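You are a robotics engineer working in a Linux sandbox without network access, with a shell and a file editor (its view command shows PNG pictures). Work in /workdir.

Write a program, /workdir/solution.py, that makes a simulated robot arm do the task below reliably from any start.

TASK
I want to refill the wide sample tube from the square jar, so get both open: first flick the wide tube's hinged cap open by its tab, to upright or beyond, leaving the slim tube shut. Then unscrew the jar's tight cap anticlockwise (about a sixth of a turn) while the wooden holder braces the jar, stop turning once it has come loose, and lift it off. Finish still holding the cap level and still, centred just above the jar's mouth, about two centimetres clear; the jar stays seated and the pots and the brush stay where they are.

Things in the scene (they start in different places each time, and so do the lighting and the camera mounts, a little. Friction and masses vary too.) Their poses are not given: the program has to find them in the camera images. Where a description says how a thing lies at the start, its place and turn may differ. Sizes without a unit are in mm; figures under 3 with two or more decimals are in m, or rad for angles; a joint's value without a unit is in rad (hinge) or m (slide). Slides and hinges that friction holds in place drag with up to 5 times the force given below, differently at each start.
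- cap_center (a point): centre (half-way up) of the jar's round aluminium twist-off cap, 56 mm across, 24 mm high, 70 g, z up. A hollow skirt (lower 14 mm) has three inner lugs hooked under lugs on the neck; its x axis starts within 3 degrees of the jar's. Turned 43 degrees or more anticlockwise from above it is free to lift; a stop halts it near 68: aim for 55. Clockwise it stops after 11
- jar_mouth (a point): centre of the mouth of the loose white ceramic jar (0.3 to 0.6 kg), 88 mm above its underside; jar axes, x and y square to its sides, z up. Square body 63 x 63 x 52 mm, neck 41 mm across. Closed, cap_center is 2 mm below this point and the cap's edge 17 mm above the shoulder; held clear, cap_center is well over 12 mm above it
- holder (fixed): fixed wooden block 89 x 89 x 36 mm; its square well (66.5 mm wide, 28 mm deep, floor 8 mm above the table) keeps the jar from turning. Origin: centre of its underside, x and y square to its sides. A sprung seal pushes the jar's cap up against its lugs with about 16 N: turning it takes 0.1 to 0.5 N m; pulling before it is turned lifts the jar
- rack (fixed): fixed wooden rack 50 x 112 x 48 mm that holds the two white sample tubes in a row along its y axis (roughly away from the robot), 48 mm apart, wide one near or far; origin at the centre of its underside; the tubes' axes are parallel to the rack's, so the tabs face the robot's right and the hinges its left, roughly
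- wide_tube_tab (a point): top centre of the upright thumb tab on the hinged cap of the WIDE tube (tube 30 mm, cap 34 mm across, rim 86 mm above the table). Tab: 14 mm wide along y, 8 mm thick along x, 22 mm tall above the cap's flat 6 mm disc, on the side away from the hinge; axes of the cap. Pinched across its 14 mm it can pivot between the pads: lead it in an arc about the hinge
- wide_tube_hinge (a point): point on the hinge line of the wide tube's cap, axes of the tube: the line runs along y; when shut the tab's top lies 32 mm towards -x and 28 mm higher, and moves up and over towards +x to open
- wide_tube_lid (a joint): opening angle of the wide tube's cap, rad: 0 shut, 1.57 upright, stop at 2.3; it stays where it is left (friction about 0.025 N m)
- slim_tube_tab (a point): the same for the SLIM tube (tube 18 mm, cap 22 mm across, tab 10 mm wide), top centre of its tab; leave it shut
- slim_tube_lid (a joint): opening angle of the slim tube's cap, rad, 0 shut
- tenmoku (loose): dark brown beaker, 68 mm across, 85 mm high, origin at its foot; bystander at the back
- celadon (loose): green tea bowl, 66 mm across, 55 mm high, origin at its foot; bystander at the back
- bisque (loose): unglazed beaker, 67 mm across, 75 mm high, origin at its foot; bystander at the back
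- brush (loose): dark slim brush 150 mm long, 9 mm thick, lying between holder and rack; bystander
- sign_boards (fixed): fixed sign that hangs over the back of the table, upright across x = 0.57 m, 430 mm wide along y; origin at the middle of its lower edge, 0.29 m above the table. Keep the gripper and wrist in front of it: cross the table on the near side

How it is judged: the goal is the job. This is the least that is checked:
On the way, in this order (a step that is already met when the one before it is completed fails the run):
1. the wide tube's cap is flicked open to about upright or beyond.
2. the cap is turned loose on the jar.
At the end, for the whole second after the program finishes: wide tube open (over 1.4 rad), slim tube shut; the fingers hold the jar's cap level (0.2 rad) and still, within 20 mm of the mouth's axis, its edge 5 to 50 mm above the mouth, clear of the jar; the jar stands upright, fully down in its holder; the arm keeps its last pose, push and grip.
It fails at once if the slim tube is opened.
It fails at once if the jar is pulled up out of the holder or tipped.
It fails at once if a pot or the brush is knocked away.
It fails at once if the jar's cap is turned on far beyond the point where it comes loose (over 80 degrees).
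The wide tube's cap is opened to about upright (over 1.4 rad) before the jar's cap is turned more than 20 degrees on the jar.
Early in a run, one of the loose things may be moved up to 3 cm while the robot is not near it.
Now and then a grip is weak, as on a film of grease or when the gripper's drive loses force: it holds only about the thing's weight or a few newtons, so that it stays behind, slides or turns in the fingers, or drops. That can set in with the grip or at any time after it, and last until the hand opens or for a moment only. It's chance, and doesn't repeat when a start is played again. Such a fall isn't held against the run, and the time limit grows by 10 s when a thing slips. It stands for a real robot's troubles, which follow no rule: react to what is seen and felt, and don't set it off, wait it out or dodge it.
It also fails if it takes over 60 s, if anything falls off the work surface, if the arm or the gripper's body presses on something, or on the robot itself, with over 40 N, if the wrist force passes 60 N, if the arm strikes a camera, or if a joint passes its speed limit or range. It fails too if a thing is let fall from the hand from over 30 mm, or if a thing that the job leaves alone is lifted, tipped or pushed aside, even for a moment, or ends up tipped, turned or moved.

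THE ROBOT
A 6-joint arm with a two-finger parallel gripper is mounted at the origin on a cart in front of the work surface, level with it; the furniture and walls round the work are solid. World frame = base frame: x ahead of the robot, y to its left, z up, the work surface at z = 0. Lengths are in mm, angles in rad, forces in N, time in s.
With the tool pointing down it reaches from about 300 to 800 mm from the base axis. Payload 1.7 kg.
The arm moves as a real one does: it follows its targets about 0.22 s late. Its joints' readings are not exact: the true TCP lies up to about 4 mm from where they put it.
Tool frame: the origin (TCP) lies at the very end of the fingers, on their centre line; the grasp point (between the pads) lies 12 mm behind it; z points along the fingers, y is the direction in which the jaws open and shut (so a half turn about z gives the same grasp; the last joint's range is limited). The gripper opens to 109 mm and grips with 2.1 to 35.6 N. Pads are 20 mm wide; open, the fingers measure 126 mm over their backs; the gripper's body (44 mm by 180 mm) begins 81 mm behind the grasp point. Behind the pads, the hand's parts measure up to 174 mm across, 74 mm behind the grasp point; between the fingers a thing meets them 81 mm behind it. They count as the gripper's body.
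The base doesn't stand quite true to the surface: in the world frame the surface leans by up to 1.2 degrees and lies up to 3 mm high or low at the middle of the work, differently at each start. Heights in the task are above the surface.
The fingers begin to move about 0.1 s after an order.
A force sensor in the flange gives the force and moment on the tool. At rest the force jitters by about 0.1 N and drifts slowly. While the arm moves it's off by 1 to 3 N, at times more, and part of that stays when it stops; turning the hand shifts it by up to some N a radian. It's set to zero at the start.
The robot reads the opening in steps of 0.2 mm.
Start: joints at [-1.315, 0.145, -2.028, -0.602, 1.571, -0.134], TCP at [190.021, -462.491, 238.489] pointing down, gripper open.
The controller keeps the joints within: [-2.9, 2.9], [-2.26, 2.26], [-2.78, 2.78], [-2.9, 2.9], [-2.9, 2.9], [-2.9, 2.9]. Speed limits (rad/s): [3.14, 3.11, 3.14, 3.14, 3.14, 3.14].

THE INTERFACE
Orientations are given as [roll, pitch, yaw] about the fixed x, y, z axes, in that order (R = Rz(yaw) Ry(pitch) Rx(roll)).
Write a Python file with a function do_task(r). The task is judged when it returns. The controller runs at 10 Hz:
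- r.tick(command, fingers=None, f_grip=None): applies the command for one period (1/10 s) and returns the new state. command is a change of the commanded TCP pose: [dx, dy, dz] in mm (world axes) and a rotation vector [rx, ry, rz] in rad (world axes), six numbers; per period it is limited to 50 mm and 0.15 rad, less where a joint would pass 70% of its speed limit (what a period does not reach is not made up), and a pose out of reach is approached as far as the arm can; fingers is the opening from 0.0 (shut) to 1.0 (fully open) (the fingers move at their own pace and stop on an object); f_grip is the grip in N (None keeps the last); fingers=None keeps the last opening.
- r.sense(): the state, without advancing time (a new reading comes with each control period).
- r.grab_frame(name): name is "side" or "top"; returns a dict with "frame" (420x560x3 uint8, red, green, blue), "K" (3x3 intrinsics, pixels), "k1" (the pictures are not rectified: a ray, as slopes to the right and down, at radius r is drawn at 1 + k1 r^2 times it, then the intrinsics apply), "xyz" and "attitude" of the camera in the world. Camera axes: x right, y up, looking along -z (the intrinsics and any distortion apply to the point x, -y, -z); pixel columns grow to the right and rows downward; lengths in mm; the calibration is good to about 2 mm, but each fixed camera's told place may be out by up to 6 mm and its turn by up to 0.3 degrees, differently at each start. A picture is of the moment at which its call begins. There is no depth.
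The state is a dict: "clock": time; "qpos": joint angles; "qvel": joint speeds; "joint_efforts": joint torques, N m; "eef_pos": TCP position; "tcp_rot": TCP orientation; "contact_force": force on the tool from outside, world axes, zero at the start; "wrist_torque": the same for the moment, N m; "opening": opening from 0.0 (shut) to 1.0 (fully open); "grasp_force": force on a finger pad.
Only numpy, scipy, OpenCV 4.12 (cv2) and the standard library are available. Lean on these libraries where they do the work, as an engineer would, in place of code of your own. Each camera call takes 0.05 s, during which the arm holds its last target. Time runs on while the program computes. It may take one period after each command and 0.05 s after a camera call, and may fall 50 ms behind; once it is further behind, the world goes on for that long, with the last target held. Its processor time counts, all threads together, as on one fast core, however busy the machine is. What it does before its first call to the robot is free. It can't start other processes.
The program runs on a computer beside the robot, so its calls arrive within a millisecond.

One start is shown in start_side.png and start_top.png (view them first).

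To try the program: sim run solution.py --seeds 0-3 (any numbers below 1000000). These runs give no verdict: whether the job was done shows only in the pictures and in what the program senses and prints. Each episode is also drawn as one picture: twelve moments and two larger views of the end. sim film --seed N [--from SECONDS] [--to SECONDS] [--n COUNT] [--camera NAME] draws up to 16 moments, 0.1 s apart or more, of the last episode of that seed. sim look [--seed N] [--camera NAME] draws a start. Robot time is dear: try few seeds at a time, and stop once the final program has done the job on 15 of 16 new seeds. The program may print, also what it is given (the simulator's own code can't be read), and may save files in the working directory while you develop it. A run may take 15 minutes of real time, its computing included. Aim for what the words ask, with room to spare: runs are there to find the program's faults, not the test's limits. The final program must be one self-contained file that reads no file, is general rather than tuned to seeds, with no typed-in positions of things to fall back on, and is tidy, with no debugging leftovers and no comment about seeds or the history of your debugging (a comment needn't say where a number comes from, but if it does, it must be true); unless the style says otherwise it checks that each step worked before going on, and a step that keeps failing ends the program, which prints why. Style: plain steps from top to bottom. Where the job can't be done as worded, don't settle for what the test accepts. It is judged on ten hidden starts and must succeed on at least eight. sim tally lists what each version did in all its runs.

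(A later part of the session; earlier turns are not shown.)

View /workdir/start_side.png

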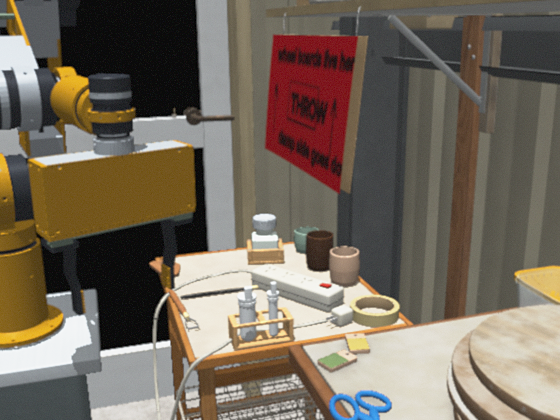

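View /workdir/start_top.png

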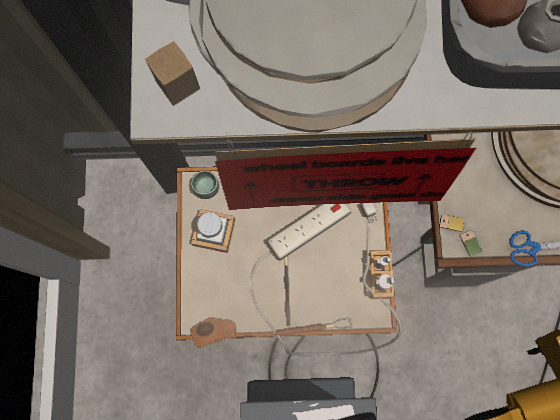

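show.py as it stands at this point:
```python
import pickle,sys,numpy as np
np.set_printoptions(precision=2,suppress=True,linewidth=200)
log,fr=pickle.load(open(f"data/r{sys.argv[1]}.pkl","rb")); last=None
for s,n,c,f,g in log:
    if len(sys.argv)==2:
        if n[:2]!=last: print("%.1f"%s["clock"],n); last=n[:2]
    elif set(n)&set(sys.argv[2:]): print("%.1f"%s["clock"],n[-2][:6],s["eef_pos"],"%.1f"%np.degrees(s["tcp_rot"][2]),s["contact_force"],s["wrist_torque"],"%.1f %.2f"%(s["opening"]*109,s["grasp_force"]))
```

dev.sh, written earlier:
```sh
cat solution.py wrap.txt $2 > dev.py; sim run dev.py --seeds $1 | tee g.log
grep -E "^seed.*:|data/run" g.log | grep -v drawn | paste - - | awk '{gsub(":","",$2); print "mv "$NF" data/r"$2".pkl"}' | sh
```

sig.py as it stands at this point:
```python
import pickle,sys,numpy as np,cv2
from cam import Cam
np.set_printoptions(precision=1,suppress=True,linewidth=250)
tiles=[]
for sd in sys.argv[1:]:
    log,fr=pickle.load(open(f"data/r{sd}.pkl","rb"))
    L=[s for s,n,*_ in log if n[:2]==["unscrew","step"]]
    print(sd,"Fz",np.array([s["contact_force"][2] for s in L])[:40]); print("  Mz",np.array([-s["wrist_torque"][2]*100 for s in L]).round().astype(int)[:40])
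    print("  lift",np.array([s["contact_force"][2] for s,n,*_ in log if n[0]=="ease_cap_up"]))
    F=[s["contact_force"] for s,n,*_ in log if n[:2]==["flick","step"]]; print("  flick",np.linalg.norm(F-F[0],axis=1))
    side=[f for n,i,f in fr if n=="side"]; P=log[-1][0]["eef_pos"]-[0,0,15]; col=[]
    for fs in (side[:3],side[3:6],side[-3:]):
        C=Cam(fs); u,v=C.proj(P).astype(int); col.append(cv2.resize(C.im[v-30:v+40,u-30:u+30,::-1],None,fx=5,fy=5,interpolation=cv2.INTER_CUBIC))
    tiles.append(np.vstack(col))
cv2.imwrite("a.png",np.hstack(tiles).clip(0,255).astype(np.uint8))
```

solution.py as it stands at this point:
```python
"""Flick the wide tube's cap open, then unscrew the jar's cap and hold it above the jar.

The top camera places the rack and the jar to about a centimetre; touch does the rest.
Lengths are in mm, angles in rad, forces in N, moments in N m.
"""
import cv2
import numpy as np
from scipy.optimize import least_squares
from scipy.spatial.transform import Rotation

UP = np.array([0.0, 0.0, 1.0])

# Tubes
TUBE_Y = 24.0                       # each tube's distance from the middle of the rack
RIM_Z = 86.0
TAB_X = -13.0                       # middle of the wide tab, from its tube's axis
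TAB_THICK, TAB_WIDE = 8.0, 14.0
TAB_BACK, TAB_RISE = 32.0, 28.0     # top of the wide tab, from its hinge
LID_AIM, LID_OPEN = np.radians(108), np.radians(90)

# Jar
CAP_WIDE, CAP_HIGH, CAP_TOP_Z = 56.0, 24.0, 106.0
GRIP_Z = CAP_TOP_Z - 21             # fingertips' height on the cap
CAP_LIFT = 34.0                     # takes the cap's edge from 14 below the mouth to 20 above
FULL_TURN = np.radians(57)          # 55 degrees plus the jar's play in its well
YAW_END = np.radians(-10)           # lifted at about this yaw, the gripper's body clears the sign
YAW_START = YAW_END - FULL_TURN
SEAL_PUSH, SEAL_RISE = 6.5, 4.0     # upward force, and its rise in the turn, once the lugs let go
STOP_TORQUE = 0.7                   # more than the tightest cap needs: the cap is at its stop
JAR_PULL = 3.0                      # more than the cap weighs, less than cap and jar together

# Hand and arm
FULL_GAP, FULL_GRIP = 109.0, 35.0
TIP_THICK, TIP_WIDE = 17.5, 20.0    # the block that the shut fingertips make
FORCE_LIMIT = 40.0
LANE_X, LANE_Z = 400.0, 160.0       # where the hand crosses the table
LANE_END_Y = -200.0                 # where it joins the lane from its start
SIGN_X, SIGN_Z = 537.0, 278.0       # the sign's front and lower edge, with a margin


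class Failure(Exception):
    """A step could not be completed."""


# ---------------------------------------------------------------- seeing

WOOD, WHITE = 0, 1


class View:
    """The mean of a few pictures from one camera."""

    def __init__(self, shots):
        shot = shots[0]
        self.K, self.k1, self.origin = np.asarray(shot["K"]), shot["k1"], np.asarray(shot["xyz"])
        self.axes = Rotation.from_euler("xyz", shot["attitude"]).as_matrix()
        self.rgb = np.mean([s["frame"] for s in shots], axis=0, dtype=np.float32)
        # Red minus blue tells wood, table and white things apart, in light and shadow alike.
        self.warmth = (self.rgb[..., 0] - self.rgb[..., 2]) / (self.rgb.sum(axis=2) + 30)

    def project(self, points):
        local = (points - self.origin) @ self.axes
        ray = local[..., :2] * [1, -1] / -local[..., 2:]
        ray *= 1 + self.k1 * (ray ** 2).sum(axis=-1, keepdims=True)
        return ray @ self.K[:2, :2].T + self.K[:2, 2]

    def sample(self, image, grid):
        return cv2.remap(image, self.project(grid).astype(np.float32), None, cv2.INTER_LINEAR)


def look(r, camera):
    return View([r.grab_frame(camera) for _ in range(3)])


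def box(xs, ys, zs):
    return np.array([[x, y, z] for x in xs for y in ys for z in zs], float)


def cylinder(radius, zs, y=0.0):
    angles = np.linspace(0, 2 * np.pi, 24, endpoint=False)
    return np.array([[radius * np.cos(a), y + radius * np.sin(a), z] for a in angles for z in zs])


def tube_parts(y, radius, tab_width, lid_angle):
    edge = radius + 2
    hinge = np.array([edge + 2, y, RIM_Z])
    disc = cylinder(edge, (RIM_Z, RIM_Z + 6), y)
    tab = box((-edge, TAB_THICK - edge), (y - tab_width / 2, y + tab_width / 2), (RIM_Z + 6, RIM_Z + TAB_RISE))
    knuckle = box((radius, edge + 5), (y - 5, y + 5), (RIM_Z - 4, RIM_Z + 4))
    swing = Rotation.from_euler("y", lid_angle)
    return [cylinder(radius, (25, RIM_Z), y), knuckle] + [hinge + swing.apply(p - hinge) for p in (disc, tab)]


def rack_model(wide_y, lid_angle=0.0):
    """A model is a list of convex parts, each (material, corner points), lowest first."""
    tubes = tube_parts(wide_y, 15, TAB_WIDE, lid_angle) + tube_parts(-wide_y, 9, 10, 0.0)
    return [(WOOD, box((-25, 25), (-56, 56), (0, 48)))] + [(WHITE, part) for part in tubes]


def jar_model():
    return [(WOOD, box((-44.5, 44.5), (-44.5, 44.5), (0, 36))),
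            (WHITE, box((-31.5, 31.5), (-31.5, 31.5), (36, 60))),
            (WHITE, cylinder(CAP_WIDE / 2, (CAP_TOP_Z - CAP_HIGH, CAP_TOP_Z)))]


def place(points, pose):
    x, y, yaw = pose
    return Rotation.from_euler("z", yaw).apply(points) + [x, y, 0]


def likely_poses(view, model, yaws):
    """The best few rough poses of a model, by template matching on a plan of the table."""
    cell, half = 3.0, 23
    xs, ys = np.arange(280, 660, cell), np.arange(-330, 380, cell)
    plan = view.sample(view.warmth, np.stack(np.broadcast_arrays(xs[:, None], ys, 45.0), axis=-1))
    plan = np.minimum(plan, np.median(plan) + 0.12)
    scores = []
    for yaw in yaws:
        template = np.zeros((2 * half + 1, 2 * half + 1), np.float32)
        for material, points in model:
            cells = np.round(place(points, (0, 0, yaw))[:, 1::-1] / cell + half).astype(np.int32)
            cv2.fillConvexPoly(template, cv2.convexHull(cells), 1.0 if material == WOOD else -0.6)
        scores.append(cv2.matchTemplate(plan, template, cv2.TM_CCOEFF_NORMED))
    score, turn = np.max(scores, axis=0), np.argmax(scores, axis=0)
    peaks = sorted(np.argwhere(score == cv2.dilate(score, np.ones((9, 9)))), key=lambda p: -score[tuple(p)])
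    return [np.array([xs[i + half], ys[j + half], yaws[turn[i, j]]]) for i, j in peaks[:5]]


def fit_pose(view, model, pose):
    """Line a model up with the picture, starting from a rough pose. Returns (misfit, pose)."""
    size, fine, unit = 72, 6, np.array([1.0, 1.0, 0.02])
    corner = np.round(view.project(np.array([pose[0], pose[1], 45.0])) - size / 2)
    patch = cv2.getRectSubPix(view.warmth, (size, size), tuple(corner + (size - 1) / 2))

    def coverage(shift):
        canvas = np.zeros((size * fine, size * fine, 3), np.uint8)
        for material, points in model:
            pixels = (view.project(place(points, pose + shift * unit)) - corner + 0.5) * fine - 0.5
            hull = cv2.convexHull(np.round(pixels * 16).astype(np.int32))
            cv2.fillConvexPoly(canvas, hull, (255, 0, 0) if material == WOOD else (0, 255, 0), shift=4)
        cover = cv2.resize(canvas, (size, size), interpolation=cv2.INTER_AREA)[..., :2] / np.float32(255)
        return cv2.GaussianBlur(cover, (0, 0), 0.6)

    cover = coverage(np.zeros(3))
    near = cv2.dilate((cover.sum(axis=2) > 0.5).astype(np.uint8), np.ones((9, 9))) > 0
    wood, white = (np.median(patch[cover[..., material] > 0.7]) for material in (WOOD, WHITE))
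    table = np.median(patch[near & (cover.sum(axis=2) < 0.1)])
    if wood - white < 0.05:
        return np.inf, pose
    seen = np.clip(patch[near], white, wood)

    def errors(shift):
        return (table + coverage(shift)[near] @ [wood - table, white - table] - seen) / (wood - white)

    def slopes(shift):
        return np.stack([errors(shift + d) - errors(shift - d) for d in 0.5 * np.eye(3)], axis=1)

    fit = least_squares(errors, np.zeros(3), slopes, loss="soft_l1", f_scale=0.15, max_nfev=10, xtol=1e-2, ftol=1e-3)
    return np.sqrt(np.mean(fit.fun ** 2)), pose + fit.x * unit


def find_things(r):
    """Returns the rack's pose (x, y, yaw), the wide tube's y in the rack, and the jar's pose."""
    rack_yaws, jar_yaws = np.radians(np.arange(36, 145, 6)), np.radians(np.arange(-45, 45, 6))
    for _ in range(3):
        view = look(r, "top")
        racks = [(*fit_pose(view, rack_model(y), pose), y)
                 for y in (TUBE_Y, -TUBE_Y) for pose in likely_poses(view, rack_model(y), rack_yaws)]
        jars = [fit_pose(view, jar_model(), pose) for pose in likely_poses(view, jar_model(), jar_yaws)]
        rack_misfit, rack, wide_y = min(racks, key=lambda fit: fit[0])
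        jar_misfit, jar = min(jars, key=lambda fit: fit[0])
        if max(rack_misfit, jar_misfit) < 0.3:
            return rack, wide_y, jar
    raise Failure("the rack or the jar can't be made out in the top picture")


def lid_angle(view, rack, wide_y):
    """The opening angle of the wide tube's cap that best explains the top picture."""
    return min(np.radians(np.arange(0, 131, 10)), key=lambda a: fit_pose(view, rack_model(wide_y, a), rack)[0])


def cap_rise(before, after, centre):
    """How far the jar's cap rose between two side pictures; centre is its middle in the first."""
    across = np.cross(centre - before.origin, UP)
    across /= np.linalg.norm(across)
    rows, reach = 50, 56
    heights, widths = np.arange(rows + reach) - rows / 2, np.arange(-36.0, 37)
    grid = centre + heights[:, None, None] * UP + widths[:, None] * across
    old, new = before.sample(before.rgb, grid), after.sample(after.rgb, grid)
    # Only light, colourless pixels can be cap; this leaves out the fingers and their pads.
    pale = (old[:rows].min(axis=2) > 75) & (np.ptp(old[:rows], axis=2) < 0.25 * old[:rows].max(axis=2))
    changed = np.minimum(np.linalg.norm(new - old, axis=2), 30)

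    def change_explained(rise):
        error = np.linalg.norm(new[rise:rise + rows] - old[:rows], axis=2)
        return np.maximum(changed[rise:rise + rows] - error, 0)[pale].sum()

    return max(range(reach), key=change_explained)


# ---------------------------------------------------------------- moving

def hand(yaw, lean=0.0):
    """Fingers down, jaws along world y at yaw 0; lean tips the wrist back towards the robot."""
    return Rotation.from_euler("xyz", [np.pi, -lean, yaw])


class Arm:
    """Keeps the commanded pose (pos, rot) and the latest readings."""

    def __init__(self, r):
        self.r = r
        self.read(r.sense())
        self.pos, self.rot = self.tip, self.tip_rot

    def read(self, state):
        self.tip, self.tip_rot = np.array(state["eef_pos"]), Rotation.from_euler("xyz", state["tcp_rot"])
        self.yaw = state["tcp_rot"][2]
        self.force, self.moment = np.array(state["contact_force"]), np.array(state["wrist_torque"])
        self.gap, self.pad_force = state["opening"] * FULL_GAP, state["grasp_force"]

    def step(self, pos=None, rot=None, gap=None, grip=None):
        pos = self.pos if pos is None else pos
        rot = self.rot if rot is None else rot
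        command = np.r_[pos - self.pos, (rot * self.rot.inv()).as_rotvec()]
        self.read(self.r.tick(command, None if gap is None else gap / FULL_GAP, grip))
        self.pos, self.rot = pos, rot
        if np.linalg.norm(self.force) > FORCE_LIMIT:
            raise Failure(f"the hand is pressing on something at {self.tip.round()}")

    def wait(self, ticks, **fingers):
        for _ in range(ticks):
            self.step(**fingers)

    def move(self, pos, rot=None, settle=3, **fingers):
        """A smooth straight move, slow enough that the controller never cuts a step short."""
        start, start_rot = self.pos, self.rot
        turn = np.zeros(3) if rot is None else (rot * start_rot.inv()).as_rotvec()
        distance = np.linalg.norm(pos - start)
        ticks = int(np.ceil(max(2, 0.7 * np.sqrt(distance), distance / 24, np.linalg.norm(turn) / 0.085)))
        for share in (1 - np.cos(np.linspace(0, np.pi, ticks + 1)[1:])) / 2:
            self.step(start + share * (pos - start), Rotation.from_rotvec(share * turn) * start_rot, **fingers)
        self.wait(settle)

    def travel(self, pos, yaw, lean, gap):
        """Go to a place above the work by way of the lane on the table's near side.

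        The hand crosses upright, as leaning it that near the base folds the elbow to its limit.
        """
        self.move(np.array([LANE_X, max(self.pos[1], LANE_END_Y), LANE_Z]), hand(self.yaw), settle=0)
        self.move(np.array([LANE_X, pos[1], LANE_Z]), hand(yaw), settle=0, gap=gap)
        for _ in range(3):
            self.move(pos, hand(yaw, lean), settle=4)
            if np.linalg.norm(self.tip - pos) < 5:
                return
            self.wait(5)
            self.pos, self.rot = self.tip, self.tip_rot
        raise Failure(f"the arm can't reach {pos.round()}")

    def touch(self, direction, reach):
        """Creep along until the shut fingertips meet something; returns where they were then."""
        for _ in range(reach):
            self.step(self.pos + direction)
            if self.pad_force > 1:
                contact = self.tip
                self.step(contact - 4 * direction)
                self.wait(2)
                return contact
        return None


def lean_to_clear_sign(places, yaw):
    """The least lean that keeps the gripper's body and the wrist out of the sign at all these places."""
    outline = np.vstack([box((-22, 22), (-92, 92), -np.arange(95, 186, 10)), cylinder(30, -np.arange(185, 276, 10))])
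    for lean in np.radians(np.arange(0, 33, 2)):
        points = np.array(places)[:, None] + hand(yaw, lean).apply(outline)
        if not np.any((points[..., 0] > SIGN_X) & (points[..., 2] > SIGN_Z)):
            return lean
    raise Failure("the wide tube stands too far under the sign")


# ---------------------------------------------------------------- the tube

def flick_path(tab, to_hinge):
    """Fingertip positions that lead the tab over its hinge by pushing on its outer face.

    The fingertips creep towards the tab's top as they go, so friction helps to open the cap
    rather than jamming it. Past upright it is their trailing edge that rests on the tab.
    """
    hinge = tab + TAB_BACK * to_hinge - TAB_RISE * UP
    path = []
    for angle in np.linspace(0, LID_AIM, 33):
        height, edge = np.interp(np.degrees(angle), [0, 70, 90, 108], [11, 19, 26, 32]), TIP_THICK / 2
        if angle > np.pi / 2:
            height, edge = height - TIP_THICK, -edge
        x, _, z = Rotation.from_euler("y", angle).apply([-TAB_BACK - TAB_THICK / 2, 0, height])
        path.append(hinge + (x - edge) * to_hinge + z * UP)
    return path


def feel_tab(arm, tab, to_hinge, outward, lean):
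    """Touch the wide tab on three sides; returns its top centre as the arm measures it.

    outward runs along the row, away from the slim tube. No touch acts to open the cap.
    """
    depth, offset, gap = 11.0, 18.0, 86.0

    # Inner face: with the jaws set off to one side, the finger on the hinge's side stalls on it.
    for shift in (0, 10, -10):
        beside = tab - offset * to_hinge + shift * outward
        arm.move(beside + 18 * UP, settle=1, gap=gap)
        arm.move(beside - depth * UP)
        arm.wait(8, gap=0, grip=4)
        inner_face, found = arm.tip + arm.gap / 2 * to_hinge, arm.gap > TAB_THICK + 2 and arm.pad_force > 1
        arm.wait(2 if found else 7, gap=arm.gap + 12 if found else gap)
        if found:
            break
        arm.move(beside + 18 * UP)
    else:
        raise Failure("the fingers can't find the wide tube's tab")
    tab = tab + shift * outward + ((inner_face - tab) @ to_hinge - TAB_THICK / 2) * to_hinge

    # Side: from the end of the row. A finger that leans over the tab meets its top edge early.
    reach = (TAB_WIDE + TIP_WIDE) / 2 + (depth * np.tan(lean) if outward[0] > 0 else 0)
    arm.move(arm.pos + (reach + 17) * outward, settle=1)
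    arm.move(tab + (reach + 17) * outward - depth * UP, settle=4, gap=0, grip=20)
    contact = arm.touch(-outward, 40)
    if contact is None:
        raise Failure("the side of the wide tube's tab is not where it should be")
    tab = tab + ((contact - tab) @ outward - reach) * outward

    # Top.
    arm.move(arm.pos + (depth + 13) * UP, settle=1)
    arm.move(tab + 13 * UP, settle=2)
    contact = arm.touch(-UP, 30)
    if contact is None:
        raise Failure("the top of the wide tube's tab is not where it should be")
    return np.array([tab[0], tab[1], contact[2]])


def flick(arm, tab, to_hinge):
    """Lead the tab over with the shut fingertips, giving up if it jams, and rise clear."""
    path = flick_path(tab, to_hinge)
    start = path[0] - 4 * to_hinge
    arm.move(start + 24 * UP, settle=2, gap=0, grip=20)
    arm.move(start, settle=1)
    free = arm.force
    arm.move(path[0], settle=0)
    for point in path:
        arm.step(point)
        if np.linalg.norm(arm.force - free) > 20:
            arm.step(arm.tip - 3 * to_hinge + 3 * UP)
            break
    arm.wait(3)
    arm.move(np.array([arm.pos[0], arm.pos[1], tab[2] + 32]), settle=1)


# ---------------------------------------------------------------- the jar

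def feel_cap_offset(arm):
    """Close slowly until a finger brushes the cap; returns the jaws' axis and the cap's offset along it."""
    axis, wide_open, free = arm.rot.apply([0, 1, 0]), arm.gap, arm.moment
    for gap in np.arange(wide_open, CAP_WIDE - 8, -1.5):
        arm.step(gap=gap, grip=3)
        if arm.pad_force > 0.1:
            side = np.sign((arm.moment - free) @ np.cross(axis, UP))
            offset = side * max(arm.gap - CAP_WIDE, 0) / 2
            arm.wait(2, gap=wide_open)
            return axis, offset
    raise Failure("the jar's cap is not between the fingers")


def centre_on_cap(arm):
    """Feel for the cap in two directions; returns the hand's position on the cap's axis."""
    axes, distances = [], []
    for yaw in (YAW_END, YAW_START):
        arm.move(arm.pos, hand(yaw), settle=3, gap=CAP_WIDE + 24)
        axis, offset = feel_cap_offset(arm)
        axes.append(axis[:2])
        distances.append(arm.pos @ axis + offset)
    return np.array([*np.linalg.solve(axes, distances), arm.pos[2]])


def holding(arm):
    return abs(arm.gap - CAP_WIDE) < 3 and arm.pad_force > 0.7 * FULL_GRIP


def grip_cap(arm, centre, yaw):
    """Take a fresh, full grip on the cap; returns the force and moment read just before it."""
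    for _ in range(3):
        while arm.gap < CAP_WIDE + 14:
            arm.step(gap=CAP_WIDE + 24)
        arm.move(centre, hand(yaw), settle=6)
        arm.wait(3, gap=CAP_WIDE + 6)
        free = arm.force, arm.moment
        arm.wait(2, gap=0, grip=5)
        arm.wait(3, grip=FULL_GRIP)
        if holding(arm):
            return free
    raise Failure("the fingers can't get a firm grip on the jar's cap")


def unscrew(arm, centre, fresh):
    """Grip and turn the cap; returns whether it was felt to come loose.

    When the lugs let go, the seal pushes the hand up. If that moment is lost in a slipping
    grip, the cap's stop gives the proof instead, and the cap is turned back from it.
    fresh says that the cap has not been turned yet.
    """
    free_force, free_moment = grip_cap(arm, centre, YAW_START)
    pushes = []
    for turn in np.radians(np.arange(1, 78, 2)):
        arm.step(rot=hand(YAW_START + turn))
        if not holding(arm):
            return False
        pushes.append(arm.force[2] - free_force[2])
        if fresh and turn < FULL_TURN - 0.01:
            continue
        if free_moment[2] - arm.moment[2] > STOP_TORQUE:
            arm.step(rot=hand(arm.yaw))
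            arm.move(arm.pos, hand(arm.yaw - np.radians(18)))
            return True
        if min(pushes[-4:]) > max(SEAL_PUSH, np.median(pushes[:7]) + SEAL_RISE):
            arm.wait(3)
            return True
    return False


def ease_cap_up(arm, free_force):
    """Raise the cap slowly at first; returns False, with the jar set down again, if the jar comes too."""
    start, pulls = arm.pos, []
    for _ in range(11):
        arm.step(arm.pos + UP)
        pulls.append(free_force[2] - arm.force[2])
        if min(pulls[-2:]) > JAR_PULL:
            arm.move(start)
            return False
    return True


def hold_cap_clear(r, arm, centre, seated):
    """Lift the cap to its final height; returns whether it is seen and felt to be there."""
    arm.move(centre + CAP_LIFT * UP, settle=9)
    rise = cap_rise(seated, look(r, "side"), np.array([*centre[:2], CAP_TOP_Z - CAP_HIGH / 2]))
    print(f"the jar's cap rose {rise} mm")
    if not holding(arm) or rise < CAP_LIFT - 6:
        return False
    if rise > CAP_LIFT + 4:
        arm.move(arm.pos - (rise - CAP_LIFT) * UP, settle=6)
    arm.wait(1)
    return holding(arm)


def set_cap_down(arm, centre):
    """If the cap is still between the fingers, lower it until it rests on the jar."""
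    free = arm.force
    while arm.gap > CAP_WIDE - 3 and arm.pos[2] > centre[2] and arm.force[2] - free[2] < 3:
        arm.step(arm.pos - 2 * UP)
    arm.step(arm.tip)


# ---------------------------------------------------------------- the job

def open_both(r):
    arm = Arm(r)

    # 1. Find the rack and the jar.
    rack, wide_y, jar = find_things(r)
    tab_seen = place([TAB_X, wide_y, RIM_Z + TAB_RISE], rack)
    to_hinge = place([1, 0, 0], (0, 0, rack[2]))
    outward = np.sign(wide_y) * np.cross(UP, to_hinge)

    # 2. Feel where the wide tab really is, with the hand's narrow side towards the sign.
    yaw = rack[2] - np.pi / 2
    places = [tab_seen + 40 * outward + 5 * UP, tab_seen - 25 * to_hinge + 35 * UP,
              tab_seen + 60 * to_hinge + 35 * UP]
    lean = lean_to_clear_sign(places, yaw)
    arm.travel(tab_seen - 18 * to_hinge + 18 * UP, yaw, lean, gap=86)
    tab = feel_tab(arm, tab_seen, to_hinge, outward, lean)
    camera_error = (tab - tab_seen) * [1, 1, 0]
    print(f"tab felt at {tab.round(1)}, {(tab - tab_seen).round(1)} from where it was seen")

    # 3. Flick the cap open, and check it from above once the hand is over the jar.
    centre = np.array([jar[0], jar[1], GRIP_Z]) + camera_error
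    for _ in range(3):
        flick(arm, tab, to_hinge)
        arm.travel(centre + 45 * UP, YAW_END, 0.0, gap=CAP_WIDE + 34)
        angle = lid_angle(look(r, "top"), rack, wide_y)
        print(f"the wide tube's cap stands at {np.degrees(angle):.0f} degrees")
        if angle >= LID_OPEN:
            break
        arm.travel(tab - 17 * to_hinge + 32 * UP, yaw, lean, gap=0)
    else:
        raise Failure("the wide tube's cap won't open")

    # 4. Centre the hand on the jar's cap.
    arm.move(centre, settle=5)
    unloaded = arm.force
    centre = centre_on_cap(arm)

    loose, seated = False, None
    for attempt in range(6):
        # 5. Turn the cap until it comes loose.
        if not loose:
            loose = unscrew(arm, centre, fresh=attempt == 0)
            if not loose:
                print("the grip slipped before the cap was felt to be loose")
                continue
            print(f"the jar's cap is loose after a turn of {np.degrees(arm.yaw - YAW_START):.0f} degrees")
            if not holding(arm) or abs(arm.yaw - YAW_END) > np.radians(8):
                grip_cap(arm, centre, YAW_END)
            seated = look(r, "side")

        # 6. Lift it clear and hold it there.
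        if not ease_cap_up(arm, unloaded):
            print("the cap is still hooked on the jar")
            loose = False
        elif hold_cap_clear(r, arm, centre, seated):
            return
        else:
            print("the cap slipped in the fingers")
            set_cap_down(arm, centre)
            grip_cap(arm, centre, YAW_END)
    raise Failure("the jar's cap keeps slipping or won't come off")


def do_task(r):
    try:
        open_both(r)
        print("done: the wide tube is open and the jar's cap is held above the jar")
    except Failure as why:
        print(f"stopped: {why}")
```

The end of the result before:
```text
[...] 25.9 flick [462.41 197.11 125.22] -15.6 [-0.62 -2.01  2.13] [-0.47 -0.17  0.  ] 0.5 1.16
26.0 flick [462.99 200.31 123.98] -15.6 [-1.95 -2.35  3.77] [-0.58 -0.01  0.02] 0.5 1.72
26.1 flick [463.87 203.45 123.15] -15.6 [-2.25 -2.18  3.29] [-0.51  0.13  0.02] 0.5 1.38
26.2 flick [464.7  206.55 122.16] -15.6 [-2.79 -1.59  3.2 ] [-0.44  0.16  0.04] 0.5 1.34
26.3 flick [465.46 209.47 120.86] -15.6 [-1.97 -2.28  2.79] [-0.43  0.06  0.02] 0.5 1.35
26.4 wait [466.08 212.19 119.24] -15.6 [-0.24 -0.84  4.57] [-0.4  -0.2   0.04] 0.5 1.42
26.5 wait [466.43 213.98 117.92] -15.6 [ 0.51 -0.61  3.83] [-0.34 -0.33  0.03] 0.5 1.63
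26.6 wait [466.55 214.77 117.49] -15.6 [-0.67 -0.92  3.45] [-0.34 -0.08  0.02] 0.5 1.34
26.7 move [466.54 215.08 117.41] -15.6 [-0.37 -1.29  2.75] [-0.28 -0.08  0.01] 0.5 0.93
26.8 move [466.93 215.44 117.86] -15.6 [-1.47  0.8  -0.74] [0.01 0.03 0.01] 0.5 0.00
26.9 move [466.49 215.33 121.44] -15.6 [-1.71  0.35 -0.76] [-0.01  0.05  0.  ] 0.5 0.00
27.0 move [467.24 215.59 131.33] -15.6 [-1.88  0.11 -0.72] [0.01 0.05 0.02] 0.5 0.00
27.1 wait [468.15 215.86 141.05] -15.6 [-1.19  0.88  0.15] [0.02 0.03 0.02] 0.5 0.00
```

```bash
cd /workdir; python3 - <<'E'
s=open("solution.py").read()
def rep(a,b):
    global s
    assert s.count(a)==1,a
    s=s.replace(a,b)
rep('''    """How far the jar's cap rose between two side pictures; centre is its middle in the first."""''',
'''    """How far the left and right halves of the jar's cap rose between two side pictures.

    centre is the cap's middle in the first picture.
    """''')
rep('''    def change_explained(rise):
        error = np.linalg.norm(new[rise:rise + rows] - old[:rows], axis=2)
        return np.maximum(changed[rise:rise + rows] - error, 0)[pale].sum()

    return max(range(reach), key=change_explained)
''','''    def change_explained(rise):
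        error = np.linalg.norm(new[rise:rise + rows] - old[:rows], axis=2)
        gain = np.maximum(changed[rise:rise + rows] - error, 0) * pale
        return gain[:, widths < 0].sum(), gain[:, widths > 0].sum()

    return np.argmax([change_explained(rise) for rise in range(reach)], axis=0)
''')
rep('''    rise = cap_rise(seated, look(r, "side"), np.array([*centre[:2], CAP_TOP_Z - CAP_HIGH / 2]))
    print(f"the jar's cap rose {rise} mm")
    if not holding(arm) or rise < CAP_LIFT - 6:
''','''    left, right = cap_rise(seated, look(r, "side"), np.array([*centre[:2], CAP_TOP_Z - CAP_HIGH / 2]))
    print(f"the two sides of the jar's cap rose {left} and {right} mm")
    rise = (left + right) / 2
    if not holding(arm) or rise < CAP_LIFT - 6 or abs(left - right) > 4:
''')
rep('''        while arm.gap < CAP_WIDE + 14:
            arm.step(gap=CAP_WIDE + 24)
''','''        arm.wait(2 if arm.gap > CAP_WIDE - 3 else 6, gap=CAP_WIDE + 24)
''')
rep('''            set_cap_down(arm, centre)
''','''            set_cap_down(arm, centre)
            grip_cap(arm, centre, YAW_START)    # a squeeze from each of two sides levels it
''')
open("solution.py","w").write(s)
E
cat > tr.py <<'E'
import pickle,sys,numpy as np
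from solution import *
for sd in sys.argv[1:]:
    log,fr=pickle.load(open(f"data/r{sd}.pkl","rb"))
    side=[f for n,i,f in fr if n=="side"]; P=log[-1][0]["eef_pos"].copy(); P[2]=94
    first=[s["eef_pos"] for s,n,*_ in log if n[0]=="centre_on_cap"][0]
    print(sd,[cap_rise(View(side[:3]),View(side[k:k+3]),P).tolist() for k in range(3,len(side),3)],(P-first)[:2].round(1))
E
python3 tr.py 1 2 3 4 5 6 7 19 21 28 34
cat > f6.txt <<'E'
# drop the cap 4 mm off centre
_h=hold_cap_clear; _j=0
def hold_cap_clear(r,arm,centre,seated):
    global _j; _j+=1
    if _j==1:
        arm.move(centre+[0,0,30]); arm.move(centre+[4,0,34],settle=6); arm.wait(4,gap=66); arm.wait(4,gap=0)
    return _h(r,arm,centre,seated)
E
sh dev.sh 8 f6.txt; python3 sig.py 8 >/dev/null
```

View /workdir/a.png

```text
1 [[33, 34]] [-2.2 -0.7]
2 [[33, 33]] [-0.9  0.9]
3 [[33, 34]] [-2.6 -1.7]
4 [[34, 34]] [-1.1  1.6]
5 [[34, 34]] [-0.3 -2.4]
6 [[6, 8], [33, 35]] [2.1 0.3]
7 [[23, 22], [34, 34]] [-1.2 -0.7]
19 [[1, 1], [35, 35]] [-0.8 -1.7]
21 [[32, 34]] [ 0.5 -1.2]
28 [[33, 33]] [ 2.4 -0.5]
34 [[33, 34]] [0.2 2.4]
seed 8: ran (46.23 s, 0.33 s of it while the program computed)
  peaks (forces smoothed over 0.04 s; joint_speed as a share of its limit): {'wrist_N': 19.1, 'joint_speed': 0.39}
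  printed:
    tab felt at [ 414.  -103.2  114.3], [3.  0.4 0.3] from where it was seen
    the wide tube's cap stands at 110 degrees
    the jar's cap is loose after a turn of 57 degrees
    the two sides of the jar's cap rose 38 and 44 mm
    the cap slipped in the fingers
    stopped: the fingers can't get a firm grip on the jar's cap
    data/run_267104.pkl
seed 8 drawn, picture: /workdir/pics/film_54_8.png
1 run
```

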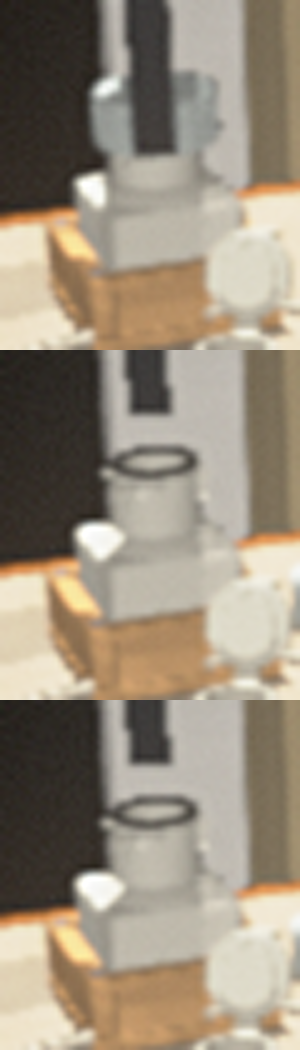

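View /workdir/pics/film_54_8.png

```bash
cd /workdir; for s in 21 28 34 19 7; do python3 show.py $s ease_cap_up hold_cap_clear | awk 'NR==1||NR%4==0' | tail -8| cut -c1-50; echo; done
```

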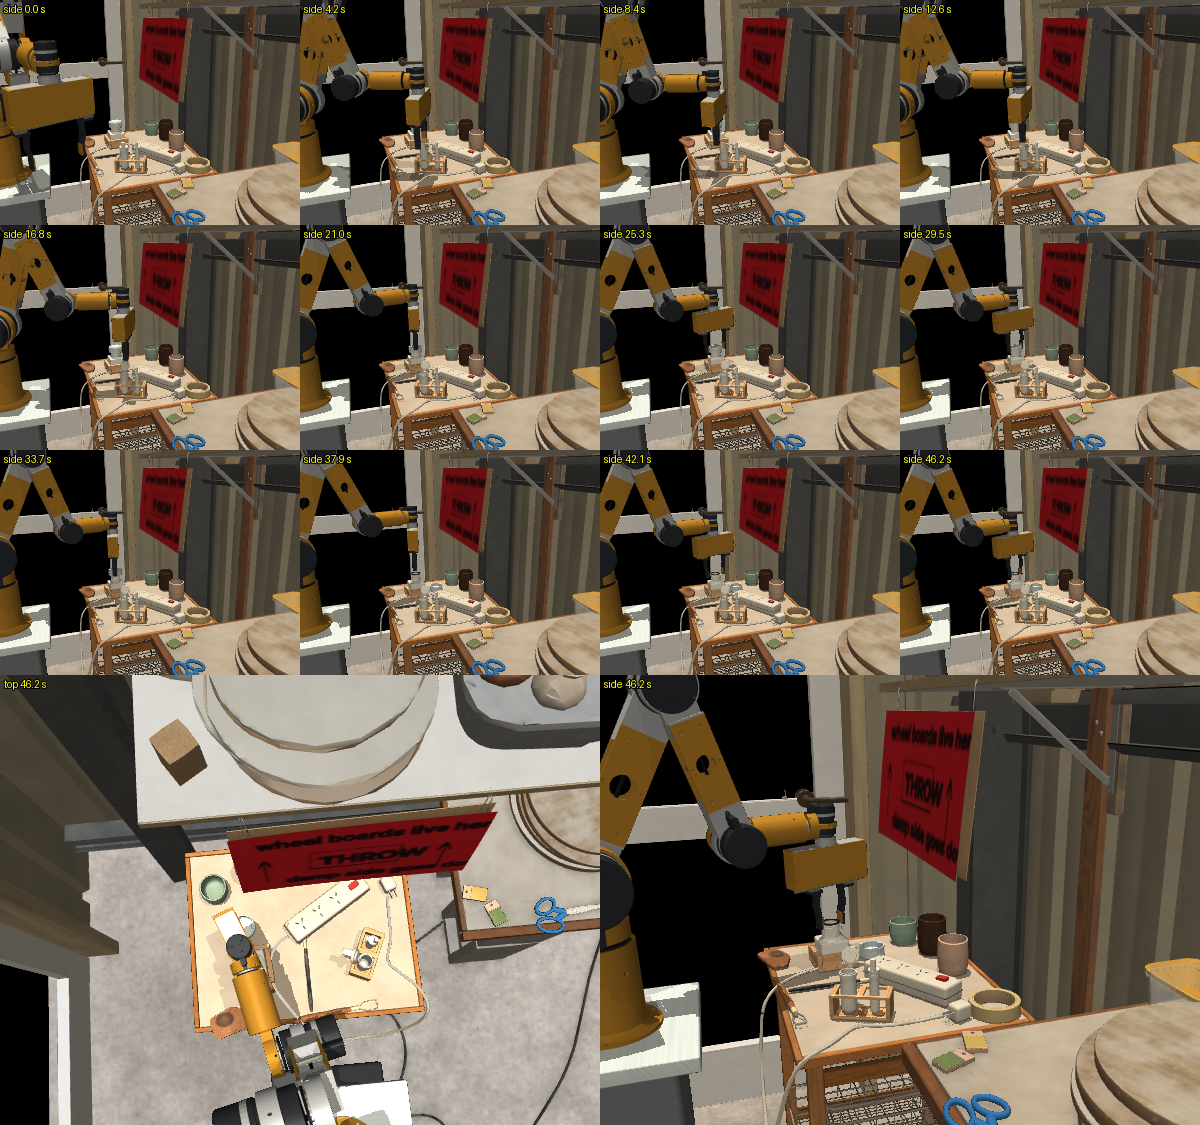

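```text
31.9 ease_c [480.96 216.58  86.65] -10.0 [ 0.11  0
32.2 ease_c [480.74 216.45  87.28] -10.0 [-0.03  0
32.6 ease_c [480.02 216.47  91.7 ] -10.0 [-0.13  0
33.0 move [479.16 216.25  95.26] -10.0 [ 1.03  1.3
33.4 wait [480.19 216.57 115.11] -10.0 [-0.34  1.0
33.8 wait [479.64 216.41 119.19] -10.0 [-0.81  0.8
34.2 wait [479.84 216.48 119.75] -10.0 [-0.59  1.3

31.8 ease_c [499.79 220.63  86.3 ] -10.0 [-3.46  0
32.1 ease_c [499.79 220.64  86.42] -10.0 [-3.4   0
32.5 ease_c [498.8  219.99  90.09] -10.0 [-0.28  0
32.9 move [499.23 220.32  95.62] -10.0 [ 0.31  0.4
33.3 wait [499.9  220.57 115.33] -10.0 [-0.88  0.1
33.7 wait [499.16 220.35 119.26] -10.0 [ 0.21  0.4
34.1 wait [499.28 220.4  119.74] -10.0 [ 0.24  0.5

33.4 ease_c [455.66 210.67  86.2 ] -10.1 [-4.07 -3
33.7 ease_c [455.68 210.67  86.39] -10.0 [-3.86 -3
34.1 ease_c [454.3  210.31  89.81] -10.0 [ 1.07  0
34.5 move [454.92 210.53  95.57] -10.0 [ 1.41  0. 
34.9 wait [455.7  210.76 115.33] -9.9 [ 0.06 -0.17
35.3 wait [454.87 210.5  119.21] -9.9 [ 0.36 -0.38
35.7 wait [455.03 210.55 119.72] -9.9 [ 1.14 -0.61

32.7 ease_c [452.46 -84.62  85.81] -10.1 [-1.99  0
33.0 wait [452.45 -84.62  85.81] -10.0 [-1.6   0.7
44.4 ease_c [452.35 -84.72  85.91] -10.0 [-1.26  0
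44.8 ease_c [451.34 -84.36  88.69] -10.0 [-0.25  0
45.2 ease_c [451.89 -84.61  93.47] -10.0 [-0.53  0
45.6 move [451.79 -84.58 101.23] -10.0 [ 0.28 -0.2
46.0 wait [452.54 -84.85 119.43] -10.0 [-0.58  0.1
46.4 wait [452.24 -84.74 119.61] -10.0 [ 0.14  0.9

44.0 wait [419.13 -78.36 119.44] -10.0 [-2.03  1.3
44.4 wait [418.81 -78.25 119.6 ] -10.0 [-1.57  1.2
48.5 ease_c [418.89 -78.37  85.85] -10.0 [-1.84  1
48.9 ease_c [417.94 -78.03  88.98] -10.0 [-1.   -0
49.3 ease_c [418.33 -78.15  93.41] -10.0 [-1.47  1
49.7 move [418.29 -78.15 101.16] -10.0 [-1.5   0.9
50.1 wait [419.06 -78.42 119.31] -10.0 [-1.86  0.3
50.5 wait [418.76 -78.3  119.57] -10.0 [-1.85  0.3
```

```bash
cd /workdir; python3 - <<'E'
s=open("solution.py").read()
def rep(a,b):
    global s
    assert s.count(a)==1,a
    s=s.replace(a,b)
rep("        elif hold_cap_clear(r","        elif holding(arm) and hold_cap_clear(r")
rep("gap=CAP_WIDE + 34","gap=CAP_WIDE + 24")
s=s.replace("CAP_WIDE + 24","CAP_GAP")
rep("GRIP_Z = ","CAP_GAP = CAP_WIDE + 24             # opening at which the fingers pass freely round the cap\nGRIP_Z = ")
rep('''    """A smooth straight move, slow enough that the controller never cuts a step short."""''','''    """A smooth straight move, within the controller's limits for one period."""''')
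rep("    camera_error = (tab - tab_seen) * [1, 1, 0]\n","    camera_error = (tab - tab_seen) * [1, 1, 0]     # much the same at the jar\n")
rep("the jar's cap is loose after a turn of {np.degrees(arm.yaw - YAW_START):.0f} degrees","the jar's cap is loose; this grip turned it {np.degrees(arm.yaw - YAW_START):.0f} degrees")
rep('raise Failure("the fingers can\'t get a firm grip on the jar\'s cap")','raise Failure("the jar\'s cap is gone, or the fingers can\'t get a firm grip on it")')
open("solution.py","w").write(s)
E
sed -n '195,500p' solution.py; sim run solution.py --seeds 1000-1003 | tee v.log
```

```text
    pale = (old[:rows].min(axis=2) > 75) & (np.ptp(old[:rows], axis=2) < 0.25 * old[:rows].max(axis=2))
    changed = np.minimum(np.linalg.norm(new - old, axis=2), 30)

    def change_explained(rise):
        error = np.linalg.norm(new[rise:rise + rows] - old[:rows], axis=2)
        gain = np.maximum(changed[rise:rise + rows] - error, 0) * pale
        return gain[:, widths < 0].sum(), gain[:, widths > 0].sum()

    return np.argmax([change_explained(rise) for rise in range(reach)], axis=0)


# ---------------------------------------------------------------- moving

def hand(yaw, lean=0.0):
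    """Fingers down, jaws along world y at yaw 0; lean tips the wrist back towards the robot."""
    return Rotation.from_euler("xyz", [np.pi, -lean, yaw])


class Arm:
    """Keeps the commanded pose (pos, rot) and the latest readings."""

    def __init__(self, r):
        self.r = r
        self.read(r.sense())
        self.pos, self.rot = self.tip, self.tip_rot

    def read(self, state):
        self.tip, self.tip_rot = np.array(state["eef_pos"]), Rotation.from_euler("xyz", state["tcp_rot"])
        self.yaw = state["tcp_rot"][2]
        self.force, self.moment = np.array(state["contact_force"]), np.array(state["wrist_torque"])
        self.gap, self.pad_force = state["opening"] * FULL_GAP, state["grasp_force"]

    def step(self, pos=None, rot=None, gap=None, grip=None):
        pos = self.pos if pos is None else pos
        rot = self.rot if rot is None else rot
        command = np.r_[pos - self.pos, (rot * self.rot.inv()).as_rotvec()]
        self.read(self.r.tick(command, None if gap is None else gap / FULL_GAP, grip))
        self.pos, self.rot = pos, rot
        if np.linalg.norm(self.force) > FORCE_LIMIT:
            raise Failure(f"the hand is pressing on something at {self.tip.round()}")

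    def wait(self, ticks, **fingers):
        for _ in range(ticks):
            self.step(**fingers)

    def move(self, pos, rot=None, settle=3, **fingers):
        """A smooth straight move, within the controller's limits for one period."""
        start, start_rot = self.pos, self.rot
        turn = np.zeros(3) if rot is None else (rot * start_rot.inv()).as_rotvec()
        distance = np.linalg.norm(pos - start)
        ticks = int(np.ceil(max(2, 0.7 * np.sqrt(distance), distance / 24, np.linalg.norm(turn) / 0.085)))
        for share in (1 - np.cos(np.linspace(0, np.pi, ticks + 1)[1:])) / 2:
            self.step(start + share * (pos - start), Rotation.from_rotvec(share * turn) * start_rot, **fingers)
        self.wait(settle)

    def travel(self, pos, yaw, lean, gap):
        """Go to a place above the work by way of the lane on the table's near side.

        The hand crosses upright, as leaning it that near the base folds the elbow to its limit.
        """
        self.move(np.array([LANE_X, max(self.pos[1], LANE_END_Y), LANE_Z]), hand(self.yaw), settle=0)
        self.move(np.array([LANE_X, pos[1], LANE_Z]), hand(yaw), settle=0, gap=gap)
        for _ in range(3):
            self.move(pos, hand(yaw, lean), settle=4)
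            if np.linalg.norm(self.tip - pos) < 5:
                return
            self.wait(5)
            self.pos, self.rot = self.tip, self.tip_rot
        raise Failure(f"the arm can't reach {pos.round()}")

    def touch(self, direction, reach):
        """Creep along until the shut fingertips meet something; returns where they were then."""
        for _ in range(reach):
            self.step(self.pos + direction)
            if self.pad_force > 1:
                contact = self.tip
                self.step(contact - 4 * direction)
                self.wait(2)
                return contact
        return None


def lean_to_clear_sign(places, yaw):
    """The least lean that keeps the gripper's body and the wrist out of the sign at all these places."""
    outline = np.vstack([box((-22, 22), (-92, 92), -np.arange(95, 186, 10)), cylinder(30, -np.arange(185, 276, 10))])
    for lean in np.radians(np.arange(0, 33, 2)):
        points = np.array(places)[:, None] + hand(yaw, lean).apply(outline)
        if not np.any((points[..., 0] > SIGN_X) & (points[..., 2] > SIGN_Z)):
            return lean
    raise Failure("the wide tube stands too far under the sign")


# ---------------------------------------------------------------- the tube

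def flick_path(tab, to_hinge):
    """Fingertip positions that lead the tab over its hinge by pushing on its outer face.

    The fingertips creep towards the tab's top as they go, so friction helps to open the cap
    rather than jamming it. Past upright it is their trailing edge that rests on the tab.
    """
    hinge = tab + TAB_BACK * to_hinge - TAB_RISE * UP
    path = []
    for angle in np.linspace(0, LID_AIM, 33):
        height, edge = np.interp(np.degrees(angle), [0, 70, 90, 108], [11, 19, 26, 32]), TIP_THICK / 2
        if angle > np.pi / 2:
            height, edge = height - TIP_THICK, -edge
        x, _, z = Rotation.from_euler("y", angle).apply([-TAB_BACK - TAB_THICK / 2, 0, height])
        path.append(hinge + (x - edge) * to_hinge + z * UP)
    return path


def feel_tab(arm, tab, to_hinge, outward, lean):
    """Touch the wide tab on three sides; returns its top centre as the arm measures it.

    outward runs along the row, away from the slim tube. No touch acts to open the cap.
    """
    depth, offset, gap = 11.0, 18.0, 86.0

    # Inner face: with the jaws set off to one side, the finger on the hinge's side stalls on it.
    for shift in (0, 10, -10):
        beside = tab - offset * to_hinge + shift * outward
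        arm.move(beside + 18 * UP, settle=1, gap=gap)
        arm.move(beside - depth * UP)
        arm.wait(8, gap=0, grip=4)
        inner_face, found = arm.tip + arm.gap / 2 * to_hinge, arm.gap > TAB_THICK + 2 and arm.pad_force > 1
        arm.wait(2 if found else 7, gap=arm.gap + 12 if found else gap)
        if found:
            break
        arm.move(beside + 18 * UP)
    else:
        raise Failure("the fingers can't find the wide tube's tab")
    tab = tab + shift * outward + ((inner_face - tab) @ to_hinge - TAB_THICK / 2) * to_hinge

    # Side: from the end of the row. A finger that leans over the tab meets its top edge early.
    reach = (TAB_WIDE + TIP_WIDE) / 2 + (depth * np.tan(lean) if outward[0] > 0 else 0)
    arm.move(arm.pos + (reach + 17) * outward, settle=1)
    arm.move(tab + (reach + 17) * outward - depth * UP, settle=4, gap=0, grip=20)
    contact = arm.touch(-outward, 40)
    if contact is None:
        raise Failure("the side of the wide tube's tab is not where it should be")
    tab = tab + ((contact - tab) @ outward - reach) * outward

    # Top.
    arm.move(arm.pos + (depth + 13) * UP, settle=1)
    arm.move(tab + 13 * UP, settle=2)
    contact = arm.touch(-UP, 30)
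    if contact is None:
        raise Failure("the top of the wide tube's tab is not where it should be")
    return np.array([tab[0], tab[1], contact[2]])


def flick(arm, tab, to_hinge):
    """Lead the tab over with the shut fingertips, giving up if it jams, and rise clear."""
    path = flick_path(tab, to_hinge)
    start = path[0] - 4 * to_hinge
    arm.move(start + 24 * UP, settle=2, gap=0, grip=20)
    arm.move(start, settle=1)
    free = arm.force
    arm.move(path[0], settle=0)
    for point in path:
        arm.step(point)
        if np.linalg.norm(arm.force - free) > 20:
            arm.step(arm.tip - 3 * to_hinge + 3 * UP)
            break
    arm.wait(3)
    arm.move(np.array([arm.pos[0], arm.pos[1], tab[2] + 32]), settle=1)


# ---------------------------------------------------------------- the jar

def feel_cap_offset(arm):
    """Close slowly until a finger brushes the cap; returns the jaws' axis and the cap's offset along it."""
    axis, wide_open, free = arm.rot.apply([0, 1, 0]), arm.gap, arm.moment
    for gap in np.arange(wide_open, CAP_WIDE - 8, -1.5):
        arm.step(gap=gap, grip=3)
        if arm.pad_force > 0.1:
            side = np.sign((arm.moment - free) @ np.cross(axis, UP))
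            offset = side * max(arm.gap - CAP_WIDE, 0) / 2
            arm.wait(2, gap=wide_open)
            return axis, offset
    raise Failure("the jar's cap is not between the fingers")


def centre_on_cap(arm):
    """Feel for the cap in two directions; returns the hand's position on the cap's axis."""
    axes, distances = [], []
    for yaw in (YAW_END, YAW_START):
        arm.move(arm.pos, hand(yaw), settle=3, gap=CAP_GAP)
        axis, offset = feel_cap_offset(arm)
        axes.append(axis[:2])
        distances.append(arm.pos @ axis + offset)
    return np.array([*np.linalg.solve(axes, distances), arm.pos[2]])


def holding(arm):
    return abs(arm.gap - CAP_WIDE) < 3 and arm.pad_force > 0.7 * FULL_GRIP


def grip_cap(arm, centre, yaw):
    """Take a fresh, full grip on the cap; returns the force and moment read just before it."""
    for _ in range(3):
        arm.wait(2 if arm.gap > CAP_WIDE - 3 else 6, gap=CAP_GAP)
        arm.move(centre, hand(yaw), settle=6)
        arm.wait(3, gap=CAP_WIDE + 6)
        free = arm.force, arm.moment
        arm.wait(2, gap=0, grip=5)
        arm.wait(3, grip=FULL_GRIP)
        if holding(arm):
            return free
    raise Failure("the jar's cap is gone, or the fingers can't get a firm grip on it")


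def unscrew(arm, centre, fresh):
    """Grip and turn the cap; returns whether it was felt to come loose.

    When the lugs let go, the seal pushes the hand up. If that moment is lost in a slipping
    grip, the cap's stop gives the proof instead, and the cap is turned back from it.
    fresh says that the cap has not been turned yet.
    """
    free_force, free_moment = grip_cap(arm, centre, YAW_START)
    pushes = []
    for turn in np.radians(np.arange(1, 78, 2)):
        arm.step(rot=hand(YAW_START + turn))
        if not holding(arm):
            return False
        pushes.append(arm.force[2] - free_force[2])
        if fresh and turn < FULL_TURN - 0.01:
            continue
        if free_moment[2] - arm.moment[2] > STOP_TORQUE:
            arm.step(rot=hand(arm.yaw))
            arm.move(arm.pos, hand(arm.yaw - np.radians(18)))
            return True
        if min(pushes[-4:]) > max(SEAL_PUSH, np.median(pushes[:7]) + SEAL_RISE):
            arm.wait(3)
            return True
    return False


def ease_cap_up(arm, free_force):
    """Raise the cap slowly at first; returns False, with the jar set down again, if the jar comes too."""
    start, pulls = arm.pos, []
    for _ in range(11):
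        arm.step(arm.pos + UP)
        pulls.append(free_force[2] - arm.force[2])
        if min(pulls[-2:]) > JAR_PULL:
            arm.move(start)
            return False
    return True


def hold_cap_clear(r, arm, centre, seated):
    """Lift the cap to its final height; returns whether it is seen and felt to be there."""
    arm.move(centre + CAP_LIFT * UP, settle=9)
    left, right = cap_rise(seated, look(r, "side"), np.array([*centre[:2], CAP_TOP_Z - CAP_HIGH / 2]))
    print(f"the two sides of the jar's cap rose {left} and {right} mm")
    rise = (left + right) / 2
    if not holding(arm) or rise < CAP_LIFT - 6 or abs(left - right) > 4:
        return False
    if rise > CAP_LIFT + 4:
        arm.move(arm.pos - (rise - CAP_LIFT) * UP, settle=6)
    arm.wait(1)
    return holding(arm)


def set_cap_down(arm, centre):
    """If the cap is still between the fingers, lower it until it rests on the jar."""
    free = arm.force
    while arm.gap > CAP_WIDE - 3 and arm.pos[2] > centre[2] and arm.force[2] - free[2] < 3:
        arm.step(arm.pos - 2 * UP)
    arm.step(arm.tip)


# ---------------------------------------------------------------- the job

def open_both(r):
    arm = Arm(r)

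    # 1. Find the rack and the jar.
    rack, wide_y, jar = find_things(r)
    tab_seen = place([TAB_X, wide_y, RIM_Z + TAB_RISE], rack)
    to_hinge = place([1, 0, 0], (0, 0, rack[2]))
    outward = np.sign(wide_y) * np.cross(UP, to_hinge)

    # 2. Feel where the wide tab really is, with the hand's narrow side towards the sign.
    yaw = rack[2] - np.pi / 2
    places = [tab_seen + 40 * outward + 5 * UP, tab_seen - 25 * to_hinge + 35 * UP,
              tab_seen + 60 * to_hinge + 35 * UP]
    lean = lean_to_clear_sign(places, yaw)
    arm.travel(tab_seen - 18 * to_hinge + 18 * UP, yaw, lean, gap=86)
    tab = feel_tab(arm, tab_seen, to_hinge, outward, lean)
    camera_error = (tab - tab_seen) * [1, 1, 0]     # much the same at the jar
    print(f"tab felt at {tab.round(1)}, {(tab - tab_seen).round(1)} from where it was seen")

    # 3. Flick the cap open, and check it from above once the hand is over the jar.
    centre = np.array([jar[0], jar[1], GRIP_Z]) + camera_error
    for _ in range(3):
        flick(arm, tab, to_hinge)
        arm.travel(centre + 45 * UP, YAW_END, 0.0, gap=CAP_GAP)
        angle = lid_angle(look(r, "top"), rack, wide_y)
        print(f"the wide tube's cap stands at {np.degrees(angle):.0f} degrees")
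        if angle >= LID_OPEN:
            break
        arm.travel(tab - 17 * to_hinge + 32 * UP, yaw, lean, gap=0)
    else:
        raise Failure("the wide tube's cap won't open")

seed 1000: ran (37.92 s, 0.32 s of it while the program computed)
  peaks (forces smoothed over 0.04 s; joint_speed as a share of its limit): {'wrist_N': 16.48, 'joint_speed': 0.39}
  printed:
    tab felt at [502.7 184.6 108.6], [-1.2 -2.  -5.4] from where it was seen
    the wide tube's cap stands at 110 degrees
    the jar's cap is loose; this grip turned it 57 degrees
    the two sides of the jar's cap rose 33 and 34 mm
    done: the wide tube is open and the jar's cap is held above the jar
seed 1001: ran (47.74 s, 0.34 s of it while the program computed)
  peaks (forces smoothed over 0.04 s; joint_speed as a share of its limit): {'wrist_N': 12.03, 'joint_speed': 0.4}
  printed:
    tab felt at [ 457.6 -186.8  110.9], [ 2.6  4.  -3.1] from where it was seen
    the wide tube's cap stands at 110 degrees
    the grip slipped before the cap was felt to be loose
    the jar's cap is loose; this grip turned it -11 degrees
    the two sides of the jar's cap rose 34 and 34 mm
    done: the wide tube is open and the jar's cap is held above the jar
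seed 1002: ran (46.42 s, 0.32 s of it while the program computed)
  peaks (forces smoothed over 0.04 s; joint_speed as a share of its limit): {'wrist_N': 18.87, 'joint_speed': 0.4}
  printed:
    tab felt at [487.3 179.9 113. ], [-0.7  4.5 -1. ] from where it was seen
    the wide tube's cap stands at 110 degrees
    the grip slipped before the cap was felt to be loose
    the jar's cap is loose; this grip turned it -11 degrees
    the two sides of the jar's cap rose 34 and 34 mm
    done: the wide tube is open and the jar's cap is held above the jar
seed 1003: ran (36.98 s, 0.38 s of it while the program computed)
  peaks (forces smoothed over 0.04 s; joint_speed as a share of its limit): {'wrist_N': 12.9, 'joint_speed': 0.39}
  printed:
    tab felt at [ 477.8 -161.9  113.1], [-1.9 -6.2 -0.9] from where it was seen
    the wide tube's cap stands at 110 degrees
    the jar's cap is loose; this grip turned it 57 degrees
    the two sides of the jar's cap rose 34 and 33 mm
    done: the wide tube is open and the jar's cap is held above the jar
seed 1000 drawn, picture: /workdir/pics/film_58_1000.png
seed 1001 drawn, picture: /workdir/pics/film_58_1001.png
seed 1002 drawn, picture: /workdir/pics/film_58_1002.png
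seed 1003 drawn, picture: /workdir/pics/film_58_1003.png
4 run
```

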